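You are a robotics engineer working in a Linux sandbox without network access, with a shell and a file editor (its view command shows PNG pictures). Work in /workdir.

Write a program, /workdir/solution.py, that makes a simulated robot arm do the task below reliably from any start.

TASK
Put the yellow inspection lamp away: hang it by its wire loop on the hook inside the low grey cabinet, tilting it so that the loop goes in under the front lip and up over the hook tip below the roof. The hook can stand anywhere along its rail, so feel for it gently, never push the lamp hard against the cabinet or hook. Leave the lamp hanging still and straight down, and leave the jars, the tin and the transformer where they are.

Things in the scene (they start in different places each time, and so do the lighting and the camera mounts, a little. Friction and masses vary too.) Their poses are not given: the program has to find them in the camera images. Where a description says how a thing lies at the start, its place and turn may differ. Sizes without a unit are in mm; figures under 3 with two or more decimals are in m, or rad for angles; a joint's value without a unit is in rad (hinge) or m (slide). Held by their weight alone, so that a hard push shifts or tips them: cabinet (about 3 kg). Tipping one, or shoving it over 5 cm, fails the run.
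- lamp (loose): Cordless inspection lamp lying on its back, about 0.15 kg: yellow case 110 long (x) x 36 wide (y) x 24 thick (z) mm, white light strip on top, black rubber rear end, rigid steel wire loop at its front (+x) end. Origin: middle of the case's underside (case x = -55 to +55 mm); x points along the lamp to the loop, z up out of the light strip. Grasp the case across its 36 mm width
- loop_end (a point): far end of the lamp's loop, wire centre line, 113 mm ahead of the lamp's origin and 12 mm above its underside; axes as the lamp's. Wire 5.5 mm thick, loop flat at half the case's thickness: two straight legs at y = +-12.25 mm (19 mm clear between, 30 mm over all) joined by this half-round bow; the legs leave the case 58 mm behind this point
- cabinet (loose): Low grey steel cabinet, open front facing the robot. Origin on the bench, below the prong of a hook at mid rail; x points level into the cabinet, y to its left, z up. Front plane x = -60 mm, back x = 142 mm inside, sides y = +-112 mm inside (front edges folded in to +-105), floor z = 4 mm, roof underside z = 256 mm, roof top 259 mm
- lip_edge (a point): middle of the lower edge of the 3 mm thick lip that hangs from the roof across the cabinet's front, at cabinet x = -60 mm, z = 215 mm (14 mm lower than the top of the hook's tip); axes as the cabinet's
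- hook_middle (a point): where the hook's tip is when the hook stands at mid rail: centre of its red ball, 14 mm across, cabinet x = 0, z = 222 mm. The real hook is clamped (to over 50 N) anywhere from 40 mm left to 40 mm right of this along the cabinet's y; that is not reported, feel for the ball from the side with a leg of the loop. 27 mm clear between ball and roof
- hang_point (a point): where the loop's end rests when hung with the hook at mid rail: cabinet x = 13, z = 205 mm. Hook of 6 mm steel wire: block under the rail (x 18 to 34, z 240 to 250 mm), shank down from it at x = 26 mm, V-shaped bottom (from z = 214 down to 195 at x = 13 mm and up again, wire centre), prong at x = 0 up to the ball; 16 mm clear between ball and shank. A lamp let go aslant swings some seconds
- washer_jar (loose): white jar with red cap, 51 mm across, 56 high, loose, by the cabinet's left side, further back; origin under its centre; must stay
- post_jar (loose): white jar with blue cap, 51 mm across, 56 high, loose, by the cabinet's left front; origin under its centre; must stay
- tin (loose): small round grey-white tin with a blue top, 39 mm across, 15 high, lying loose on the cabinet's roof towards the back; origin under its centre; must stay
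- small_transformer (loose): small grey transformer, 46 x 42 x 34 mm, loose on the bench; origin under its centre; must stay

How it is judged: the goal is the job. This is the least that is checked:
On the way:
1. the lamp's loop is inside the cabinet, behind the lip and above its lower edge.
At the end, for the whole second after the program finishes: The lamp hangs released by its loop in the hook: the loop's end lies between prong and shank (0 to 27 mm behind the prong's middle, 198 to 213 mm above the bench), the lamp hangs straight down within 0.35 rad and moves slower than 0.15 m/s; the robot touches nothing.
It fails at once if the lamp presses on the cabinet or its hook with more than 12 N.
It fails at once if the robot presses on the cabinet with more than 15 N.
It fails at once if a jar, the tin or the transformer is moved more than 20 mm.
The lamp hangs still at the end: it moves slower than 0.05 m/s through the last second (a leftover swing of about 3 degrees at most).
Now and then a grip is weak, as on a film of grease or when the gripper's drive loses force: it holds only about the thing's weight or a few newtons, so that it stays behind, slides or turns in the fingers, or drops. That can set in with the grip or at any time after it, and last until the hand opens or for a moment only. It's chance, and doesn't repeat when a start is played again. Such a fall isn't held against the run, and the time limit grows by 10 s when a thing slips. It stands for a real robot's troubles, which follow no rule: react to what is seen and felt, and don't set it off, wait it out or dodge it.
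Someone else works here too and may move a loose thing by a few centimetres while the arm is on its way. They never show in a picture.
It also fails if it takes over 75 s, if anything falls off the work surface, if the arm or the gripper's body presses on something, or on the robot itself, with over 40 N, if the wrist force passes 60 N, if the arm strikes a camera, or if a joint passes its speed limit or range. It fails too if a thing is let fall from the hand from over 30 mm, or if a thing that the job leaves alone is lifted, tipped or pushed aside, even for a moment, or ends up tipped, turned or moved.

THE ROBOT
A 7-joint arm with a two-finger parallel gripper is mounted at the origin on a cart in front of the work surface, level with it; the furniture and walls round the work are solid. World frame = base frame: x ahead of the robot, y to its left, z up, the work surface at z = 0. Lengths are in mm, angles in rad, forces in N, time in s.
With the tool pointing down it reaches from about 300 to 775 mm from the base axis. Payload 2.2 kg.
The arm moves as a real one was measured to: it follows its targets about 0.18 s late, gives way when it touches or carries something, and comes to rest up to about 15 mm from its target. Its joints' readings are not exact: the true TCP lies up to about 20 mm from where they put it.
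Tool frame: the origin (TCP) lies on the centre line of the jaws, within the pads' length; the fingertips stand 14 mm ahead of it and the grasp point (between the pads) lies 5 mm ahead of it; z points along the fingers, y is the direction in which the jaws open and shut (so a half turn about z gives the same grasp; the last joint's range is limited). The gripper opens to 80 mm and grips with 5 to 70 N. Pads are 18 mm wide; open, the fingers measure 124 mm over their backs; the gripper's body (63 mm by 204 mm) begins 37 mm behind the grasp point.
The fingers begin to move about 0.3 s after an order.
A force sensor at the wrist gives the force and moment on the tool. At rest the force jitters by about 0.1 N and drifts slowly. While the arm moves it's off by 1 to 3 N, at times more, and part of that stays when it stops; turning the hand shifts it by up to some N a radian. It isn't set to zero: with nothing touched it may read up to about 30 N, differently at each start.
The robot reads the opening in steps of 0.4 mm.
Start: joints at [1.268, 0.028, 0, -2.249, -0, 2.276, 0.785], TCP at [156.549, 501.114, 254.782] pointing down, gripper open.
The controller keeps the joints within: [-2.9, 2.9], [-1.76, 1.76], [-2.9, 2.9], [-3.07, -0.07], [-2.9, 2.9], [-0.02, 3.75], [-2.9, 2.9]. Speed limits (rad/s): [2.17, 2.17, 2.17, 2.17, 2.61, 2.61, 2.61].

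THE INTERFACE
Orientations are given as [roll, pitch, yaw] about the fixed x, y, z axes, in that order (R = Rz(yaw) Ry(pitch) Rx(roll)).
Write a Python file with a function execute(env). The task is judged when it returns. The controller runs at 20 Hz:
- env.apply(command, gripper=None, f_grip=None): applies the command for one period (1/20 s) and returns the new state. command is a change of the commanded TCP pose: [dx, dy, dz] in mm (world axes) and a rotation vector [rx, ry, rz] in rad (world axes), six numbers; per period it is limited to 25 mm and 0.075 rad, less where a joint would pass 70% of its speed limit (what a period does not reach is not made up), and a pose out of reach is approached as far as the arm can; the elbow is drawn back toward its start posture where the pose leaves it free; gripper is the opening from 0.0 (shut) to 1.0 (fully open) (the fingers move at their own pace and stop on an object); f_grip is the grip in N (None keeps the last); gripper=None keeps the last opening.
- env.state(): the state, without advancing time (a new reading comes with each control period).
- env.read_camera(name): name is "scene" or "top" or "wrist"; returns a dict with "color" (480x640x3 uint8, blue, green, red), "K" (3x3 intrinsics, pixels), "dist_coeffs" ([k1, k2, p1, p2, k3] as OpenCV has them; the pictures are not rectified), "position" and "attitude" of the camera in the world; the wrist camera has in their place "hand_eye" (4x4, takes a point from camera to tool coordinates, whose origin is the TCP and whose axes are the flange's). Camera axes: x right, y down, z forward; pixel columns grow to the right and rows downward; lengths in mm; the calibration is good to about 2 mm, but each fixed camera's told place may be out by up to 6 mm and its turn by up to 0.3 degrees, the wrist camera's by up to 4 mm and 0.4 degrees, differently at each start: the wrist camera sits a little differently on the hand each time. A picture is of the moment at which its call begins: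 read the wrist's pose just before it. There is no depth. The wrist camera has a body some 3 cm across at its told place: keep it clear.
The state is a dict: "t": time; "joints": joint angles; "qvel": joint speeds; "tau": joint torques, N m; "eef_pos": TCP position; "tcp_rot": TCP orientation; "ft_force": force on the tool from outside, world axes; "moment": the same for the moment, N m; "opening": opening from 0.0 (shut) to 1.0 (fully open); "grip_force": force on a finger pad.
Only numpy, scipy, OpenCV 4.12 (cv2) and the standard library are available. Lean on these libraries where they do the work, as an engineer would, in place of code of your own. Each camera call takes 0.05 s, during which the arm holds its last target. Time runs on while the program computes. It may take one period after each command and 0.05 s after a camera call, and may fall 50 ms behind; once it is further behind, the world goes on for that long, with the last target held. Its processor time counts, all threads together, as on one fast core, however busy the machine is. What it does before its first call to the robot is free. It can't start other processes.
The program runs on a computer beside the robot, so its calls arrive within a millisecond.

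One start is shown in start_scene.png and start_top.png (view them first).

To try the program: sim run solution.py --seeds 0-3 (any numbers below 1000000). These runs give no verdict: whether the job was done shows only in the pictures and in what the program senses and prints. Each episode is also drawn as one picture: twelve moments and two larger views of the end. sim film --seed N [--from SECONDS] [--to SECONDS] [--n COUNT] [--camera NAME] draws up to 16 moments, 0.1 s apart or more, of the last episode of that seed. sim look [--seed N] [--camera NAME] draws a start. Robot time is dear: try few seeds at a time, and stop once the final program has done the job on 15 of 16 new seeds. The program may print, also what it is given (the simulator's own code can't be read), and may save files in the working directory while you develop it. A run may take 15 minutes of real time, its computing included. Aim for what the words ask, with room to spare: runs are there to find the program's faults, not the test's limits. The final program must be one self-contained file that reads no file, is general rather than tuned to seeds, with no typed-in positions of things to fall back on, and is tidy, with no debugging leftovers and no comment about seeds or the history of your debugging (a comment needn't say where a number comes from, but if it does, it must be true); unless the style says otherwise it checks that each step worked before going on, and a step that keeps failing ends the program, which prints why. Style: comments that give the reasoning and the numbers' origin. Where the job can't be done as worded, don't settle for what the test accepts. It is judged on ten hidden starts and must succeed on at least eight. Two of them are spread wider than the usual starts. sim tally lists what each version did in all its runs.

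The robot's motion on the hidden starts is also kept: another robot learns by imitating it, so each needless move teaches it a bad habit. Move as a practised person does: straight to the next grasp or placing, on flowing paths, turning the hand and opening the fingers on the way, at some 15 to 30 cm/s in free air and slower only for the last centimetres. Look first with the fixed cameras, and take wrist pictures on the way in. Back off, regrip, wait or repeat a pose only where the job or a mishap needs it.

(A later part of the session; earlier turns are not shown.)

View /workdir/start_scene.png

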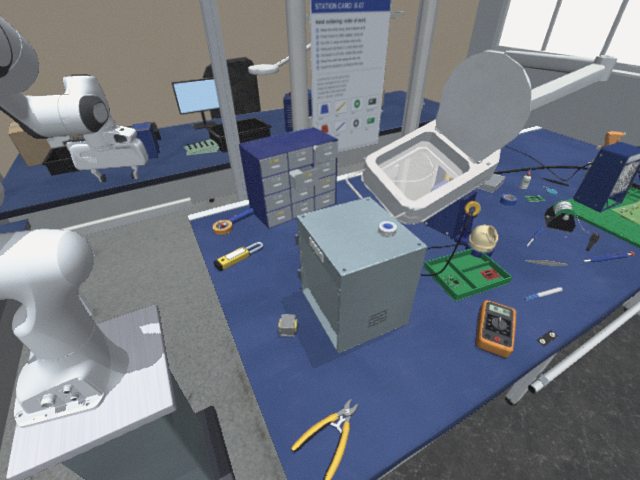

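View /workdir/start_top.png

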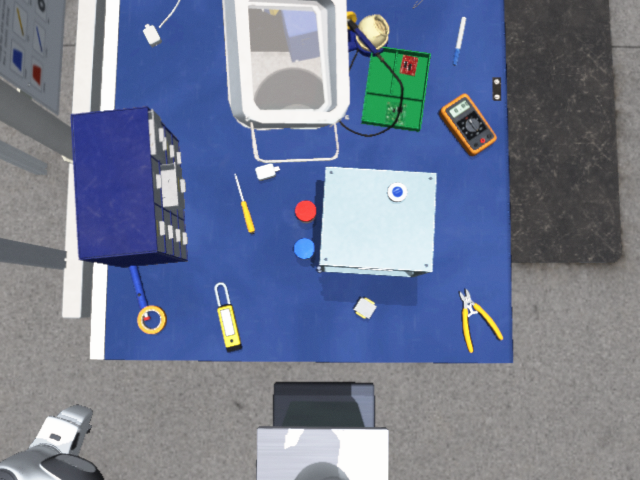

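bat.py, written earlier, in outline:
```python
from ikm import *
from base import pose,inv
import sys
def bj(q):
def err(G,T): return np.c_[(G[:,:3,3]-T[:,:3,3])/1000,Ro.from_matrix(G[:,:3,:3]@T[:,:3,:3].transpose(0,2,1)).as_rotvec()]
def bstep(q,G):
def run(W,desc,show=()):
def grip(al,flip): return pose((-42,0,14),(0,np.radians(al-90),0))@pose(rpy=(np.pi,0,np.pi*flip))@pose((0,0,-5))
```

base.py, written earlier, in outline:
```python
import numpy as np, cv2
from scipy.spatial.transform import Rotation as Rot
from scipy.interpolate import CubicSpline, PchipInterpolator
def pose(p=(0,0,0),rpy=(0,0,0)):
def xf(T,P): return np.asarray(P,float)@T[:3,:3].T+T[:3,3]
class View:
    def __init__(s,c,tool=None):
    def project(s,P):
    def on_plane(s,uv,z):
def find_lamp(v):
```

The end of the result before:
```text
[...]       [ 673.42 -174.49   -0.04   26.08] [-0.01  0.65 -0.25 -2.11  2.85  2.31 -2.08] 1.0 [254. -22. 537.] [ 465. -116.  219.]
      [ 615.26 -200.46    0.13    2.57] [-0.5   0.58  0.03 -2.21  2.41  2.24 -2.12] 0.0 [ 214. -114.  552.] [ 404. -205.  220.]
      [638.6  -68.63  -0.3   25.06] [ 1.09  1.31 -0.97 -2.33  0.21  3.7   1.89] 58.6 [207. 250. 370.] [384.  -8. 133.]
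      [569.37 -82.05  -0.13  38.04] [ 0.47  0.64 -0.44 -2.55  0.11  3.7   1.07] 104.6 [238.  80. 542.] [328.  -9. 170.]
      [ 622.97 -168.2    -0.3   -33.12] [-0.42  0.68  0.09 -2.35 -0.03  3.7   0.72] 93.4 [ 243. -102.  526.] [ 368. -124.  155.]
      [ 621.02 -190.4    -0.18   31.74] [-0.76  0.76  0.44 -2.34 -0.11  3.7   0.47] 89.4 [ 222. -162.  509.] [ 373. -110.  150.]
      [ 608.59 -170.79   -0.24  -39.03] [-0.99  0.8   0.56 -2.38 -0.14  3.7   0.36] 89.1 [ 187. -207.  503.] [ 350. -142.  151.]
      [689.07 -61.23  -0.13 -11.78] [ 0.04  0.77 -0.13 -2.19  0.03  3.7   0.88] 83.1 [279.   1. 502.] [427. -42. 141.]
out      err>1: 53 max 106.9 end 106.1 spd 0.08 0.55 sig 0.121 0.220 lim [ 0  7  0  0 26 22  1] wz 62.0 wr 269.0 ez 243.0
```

```bash
cd /workdir; cat > b2.py <<'E'
from bat import *
G=grip(120,1)
dl=np.arctan2(D[:,1]-40,D[:,0]-105)-D[:,2]
def at(x,y,z,th,rho=0):
    y=np.broadcast_to(y,N);rho=np.broadcast_to(rho,N)
    return [C@pose((x,y[i],z),(rho[i],0,0))@pose(rpy=(0,-np.radians(th),0))@pose((-113,0,-12))@G for i,C in enumerate(CA)]
for k in (0,.2,.4,-.3):
  r=k*np.minimum(0,dl+.35);print(k,r.min())
  run([('pre',[pose((0,0,80))@L@G for L in LA],3),('grasp',[L@G for L in LA],2),('lift',[pose((0,0,80))@L@G for L in LA],.5),('entry',at(-80,70,195,36,r),2.5),('in',at(14,70,232,40,r),1.5),('feel',at(14,H+22,232,40,r),4),('over',at(14,H,240,42,r),2),('seat',at(14,H,206,45,r),1.5),('rel',at(13,H,205,55),1.5),('out',at(-30,H,205,55),3)],np.c_[D,dl],['in','seat'] if k==0 else [])
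E
OMP_NUM_THREADS=1 python3 b2.py | grep -v '^pre\|^grasp\|^lift'
```

```text
0 -0.0
entry    err>1: 28 max  61.0 end  61.0 spd 0.34 2.14 sig 0.053 0.139 lim [ 0  0  0  5  0  0 25] wz 306.0 wr 217.0 ez 608.0
in       err>1: 28 max  63.7 end  37.0 spd 0.13 1.58 sig 0.022 0.187 lim [0 0 0 0 0 0 7] wz 326.0 wr 281.0 ez 586.0
      [ 621.02 -190.4    -0.18   31.74   -0.24] [-0.09  0.24 -0.1  -2.39  0.07  2.8  -2.42] 0.0 [154. -22. 620.] [409. -75. 326.]
      [ 551.26 -257.26   -0.24    6.67   -0.35] [-0.12  0.15 -0.2  -2.54  0.15  2.85 -2.57] 0.0 [123. -32. 634.] [ 352. -117.  326.]
      [ 507.78 -103.49   -0.01  -36.78   -0.34] [ 0.04 -0.06 -0.12 -2.83  0.03  2.94 -2.46] 38.2 [ 63.  -8. 653.] [280. -23. 326.]
      [503.14 -70.65  -0.24  16.92  -0.03] [ 0.13 -0.03 -0.1  -2.78 -0.22  2.91 -1.88] 0.0 [ 74.   2. 651.] [297.  10. 328.]
      [ 654.52 -248.14   -0.05    5.52   -0.43] [-0.2   0.33 -0.1  -2.24  0.18  2.73 -2.76] 0.0 [175. -44. 605.] [ 438. -132.  327.]
      [ 673.42 -174.49   -0.04   26.08   -0.32] [-0.07  0.33 -0.1  -2.24  0.13  2.74 -2.59] 0.0 [179. -21. 605.] [451. -75. 326.]
      [ 615.26 -200.46    0.13    2.57   -0.57] [-0.67  0.22  0.36 -2.44 -0.01  2.8  -2.8 ] 18.0 [132. -66. 624.] [ 382. -123.  327.]
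      [638.6  -68.63  -0.3   25.06   0.09] [ 0.18  0.29 -0.12 -2.31 -0.07  2.76 -1.93] 0.0 [167.  20. 613.] [437.  28. 327.]
      [ 509.88 -303.94    0.05  -20.88   -0.75] [-1.07  0.1   0.52 -2.6   0.14  2.83 -2.85] 63.7 [ 85. -71. 640.] [ 299. -184.  330.]
      [ 506.38 -315.68    0.02   -4.86   -0.74] [-1.31  0.13  0.73 -2.6   0.04  2.83 -2.85] 61.2 [ 79. -84. 639.] [ 294. -196.  329.]
      [ 567.98 -220.26    0.14    4.62   -0.66] [-1.16  0.17  0.76 -2.56 -0.09  2.83 -2.83] 44.4 [ 97. -81. 634.] [ 335. -143.  328.]
      [ 543.16 -308.37   -0.02  -20.29   -0.66] [-1.16  0.19  0.62 -2.51 -0.08  2.82 -2.82] 38.8 [ 95. -97. 630.] [ 325. -195.  327.]
      [ 507.78 -103.49   -0.01  -36.78   -0.34] [ 0.04 -0.06 -0.12 -2.83  0.03  2.94 -2.46] 38.2 [ 63.  -8. 653.] [280. -23. 326.]
feel     err>1:  7 max  35.5 end  21.2 spd 0.04 1.07 sig 0.043 0.194 lim [ 0  0  0  0  0  0 28] wz 326.0 wr 288.0 ez 575.0
over     err>1: 12 max  20.9 end  19.0 spd 0.03 0.96 sig 0.037 0.176 lim [ 0  0  0  0  0  0 38] wz 325.0 wr 280.0 ez 566.0
seat     err>1: 11 max  40.9 end   0.6 spd 0.06 1.23 sig 0.040 0.159 lim [ 0  0  0  0  0  0 46] wz 278.0 wr 289.0 ez 544.0
      [ 621.02 -190.4    -0.18   31.74   -0.24] [-0.29  0.35  0.03 -2.39  0.08  3.01 -2.51] 0.0 [180. -51. 601.] [ 397. -104.  279.]
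      [ 551.26 -257.26   -0.24    6.67   -0.35] [-0.54  0.28  0.11 -2.51  0.25  3.05 -2.81] 0.0 [148. -79. 613.] [ 340. -159.  281.]
      [ 507.78 -103.49   -0.01  -36.78   -0.34] [-0.92  0.17  0.57 -2.76  0.13  3.15 -2.84] 29.3 [109. -69. 633.] [281. -98. 281.]
      [503.14 -70.65  -0.24  16.92  -0.03] [ 0.04  0.12 -0.24 -2.79 -0.66  3.17 -1.66] 0.0 [118. -15. 637.] [283. -59. 284.]
      [ 654.52 -248.14   -0.05    5.52   -0.43] [-0.55  0.47  0.14 -2.18  0.13  2.89 -2.85] 0.1 [ 190. -102.  578.] [ 431. -189.  281.]
      [ 673.42 -174.49   -0.04   26.08   -0.32] [-0.31  0.44  0.07 -2.23  0.12  2.92 -2.68] 0.0 [201. -58. 584.] [ 444. -111.  279.]
      [ 615.26 -200.46    0.13    2.57   -0.57] [-0.89  0.42  0.46 -2.34 -0.13  2.93 -2.85] 0.5 [ 151. -130.  592.] [ 385. -186.  281.]
      [638.6  -68.63  -0.3   25.06   0.09] [ 0.09  0.36 -0.13 -2.37 -0.16  2.98 -1.93] 0.0 [189.   7. 600.] [416. -13. 280.]
      [ 511.13 -143.79    0.04   15.7    -0.47] [-0.97  0.18  0.62 -2.76  0.08  3.14 -2.84] 40.9 [109. -73. 632.] [282. -97. 281.]
      [ 507.78 -103.49   -0.01  -36.78   -0.34] [-0.92  0.17  0.57 -2.76  0.13  3.15 -2.84] 29.3 [109. -69. 633.] [281. -98. 281.]
      [ 502.79 -178.67   -0.1    15.3    -0.4 ] [-0.78  0.16  0.44 -2.75  0.24  3.15 -2.85] 9.4 [113. -63. 633.] [283. -99. 281.]
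      [ 521.84 -168.42   -0.06   25.92   -0.41] [-0.65  0.18  0.36 -2.71  0.25  3.14 -2.85] 4.6 [123. -57. 630.] [300. -88. 281.]
      [ 533.37 -181.56   -0.14  -29.81   -0.34] [-0.72  0.23  0.3  -2.63  0.2   3.09 -2.85] 2.3 [127. -79. 623.] [ 311. -138.  281.]
rel      err>1:  0 max   0.7 end   0.6 spd 0.10 0.62 sig 0.086 0.147 lim [ 0  0  0  0  0  0 36] wz 233.0 wr 273.0 ez 515.0
out      err>1:  0 max   0.7 end   0.7 spd 0.03 0.16 sig 0.077 0.129 lim [ 0  0  0  0  0  0 28] wz 233.0 wr 223.0 ez 527.0
0.2 -0.080598348041238
entry    err>1: 22 max  43.8 end  43.8 spd 0.33 2.47 sig 0.064 0.138 lim [ 0  0  0  5  0  0 21] wz 304.0 wr 217.0 ez 610.0
in       err>1: 22 max  43.6 end   5.1 spd 0.13 1.88 sig 0.008 0.190 lim [0 0 0 0 0 0 4] wz 324.0 wr 281.0 ez 586.0
feel     err>1:  6 max   8.9 end   6.8 spd 0.04 1.05 sig 0.042 0.196 lim [ 0  0  0  0  0  0 26] wz 324.0 wr 288.0 ez 579.0
over     err>1:  8 max  11.8 end  11.8 spd 0.03 0.29 sig 0.041 0.182 lim [ 0  0  0  0  0  0 36] wz 324.0 wr 280.0 ez 570.0
seat     err>1:  9 max  29.3 end   0.5 spd 0.06 1.19 sig 0.040 0.160 lim [ 0  0  0  0  0  0 45] wz 277.0 wr 289.0 ez 549.0
rel      err>1:  0 max   0.7 end   0.6 spd 0.12 0.62 sig 0.051 0.147 lim [ 0  0  0  0  0  0 36] wz 233.0 wr 273.0 ez 515.0
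out      err>1:  0 max   0.6 end   0.5 spd 0.03 0.15 sig 0.079 0.129 lim [ 0  0  0  0  0  0 27] wz 233.0 wr 223.0 ez 515.0
0.4 -0.161196696082476
entry    err>1: 13 max  43.8 end  43.8 spd 0.32 1.56 sig 0.062 0.134 lim [ 0  0  0  5  0  0 11] wz 298.0 wr 217.0 ez 612.0
in       err>1: 11 max  38.2 end   0.0 spd 0.13 0.94 sig 0.109 0.192 lim [0 0 0 0 0 0 1] wz 320.0 wr 281.0 ez 586.0
feel     err>1:  3 max   4.0 end   2.1 spd 0.03 0.18 sig 0.073 0.198 lim [ 0  0  0  0  0  0 18] wz 320.0 wr 288.0 ez 582.0
over     err>1:  6 max  11.8 end  11.8 spd 0.03 0.28 sig 0.050 0.184 lim [ 0  0  0  0  0  0 35] wz 320.0 wr 280.0 ez 574.0
seat     err>1: 10 max  29.3 end   0.4 spd 0.06 1.19 sig 0.040 0.161 lim [ 0  0  0  0  0  0 44] wz 273.0 wr 289.0 ez 552.0
rel      err>1:  0 max   0.6 end   0.6 spd 0.14 0.62 sig 0.094 0.147 lim [ 0  0  0  0  0  0 37] wz 233.0 wr 273.0 ez 515.0
out      err>1:  0 max   0.6 end   0.5 spd 0.03 0.13 sig 0.077 0.129 lim [ 0  0  0  0  0  0 28] wz 233.0 wr 223.0 ez 527.0
-0.3 -0.0
entry    err>1: 31 max  77.2 end  77.2 spd 0.34 2.30 sig 0.048 0.139 lim [ 0  0  0  5  0  0 32] wz 306.0 wr 217.0 ez 600.0
in       err>1: 31 max  80.5 end  65.4 spd 0.13 1.68 sig 0.016 0.185 lim [ 0  0  0  0  0  0 12] wz 326.0 wr 281.0 ez 583.0
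feel     err>1:  8 max  65.4 end   7.9 spd 0.04 1.02 sig 0.037 0.186 lim [ 0  0  0  0  0  0 31] wz 326.0 wr 288.0 ez 567.0
over     err>1: 13 max  11.8 end  11.8 spd 0.03 0.56 sig 0.018 0.172 lim [ 0  0  0  0  0  0 42] wz 325.0 wr 280.0 ez 556.0
seat     err>1: 11 max  29.3 end   0.8 spd 0.06 1.19 sig 0.040 0.157 lim [ 0  0  0  0  0  0 46] wz 278.0 wr 289.0 ez 534.0
rel      err>1:  1 max   1.0 end   1.0 spd 0.11 0.62 sig 0.094 0.147 lim [ 0  0  0  0  0  0 37] wz 233.0 wr 273.0 ez 515.0
out      err>1:  1 max   1.3 end   1.3 spd 0.03 0.19 sig 0.077 0.129 lim [ 0  0  0  0  0  0 30] wz 233.0 wr 223.0 ez 527.0
```

```bash
cd /workdir; python3 - <<'E'
import pickle,cv2,numpy as np
from base import *
np.set_printoptions(precision=2,suppress=True)
L=pickle.load(open('d/r5.pkl','rb'))['c']
a=cv2.resize(L[7][2]['color'][240:480,0:400],None,fx=4,fy=4,interpolation=cv2.INTER_CUBIC)
b=cv2.resize(L[2][2]['color'][180:480,280:420],None,fx=3,fy=3,interpolation=cv2.INTER_CUBIC)
c=cv2.resize(L[5][2]['color'][300:480,280:516],None,fx=5,fy=5,interpolation=cv2.INTER_CUBIC)
cv2.imwrite('a.png',np.vstack([a,np.hstack([b,c])]))
E
```

View /workdir/a.png

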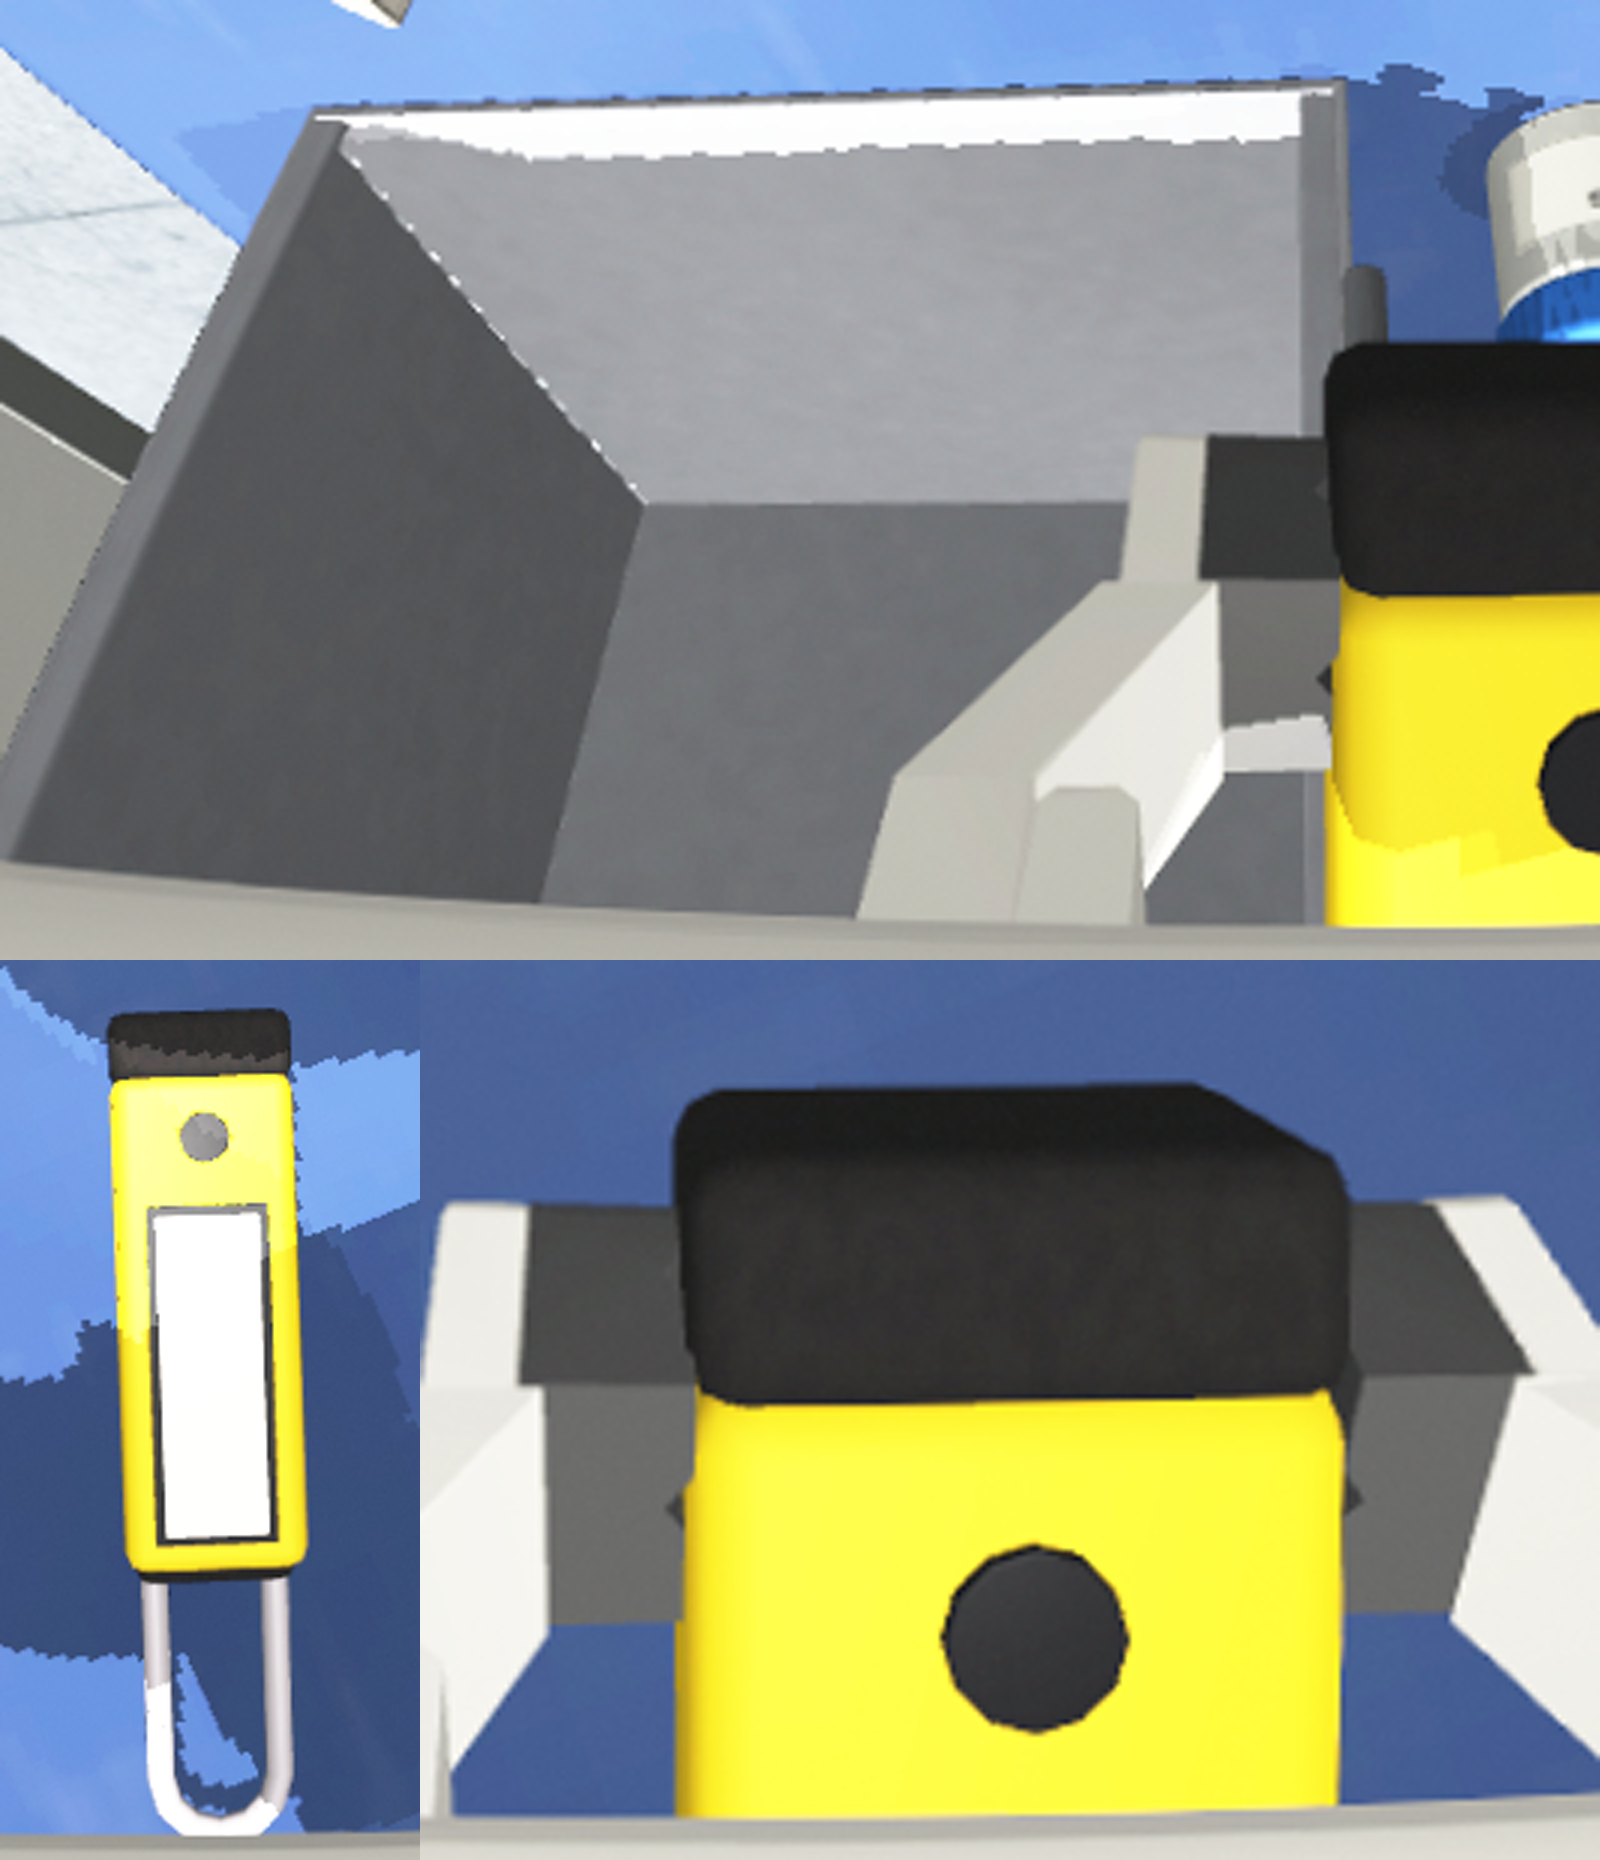

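```bash
cd /workdir; python3 - <<'E'
import pickle,cv2,numpy as np
from base import *
np.set_printoptions(precision=1,suppress=True)
O=[pickle.load(open(f'd/s{i}.pkl','rb')) for i in range(6)]
t,s=View(O[0]['top']),View(O[0]['scene'])
a=cv2.resize(t.img[60:360,50:370],None,fx=3,fy=3,interpolation=cv2.INTER_CUBIC)
b=cv2.resize(s.img[60:285,190:430],None,fx=4,fy=4,interpolation=cv2.INTER_CUBIC)
c=np.vstack([np.hstack([cv2.resize(o['wrist']['color'][320:480,x:x+107],(320,480),interpolation=cv2.INTER_CUBIC) for o in O]) for x in(180,495)])
cv2.imwrite('a.png',np.vstack([np.hstack([a,b]),c]))
E
```

View /workdir/a.png

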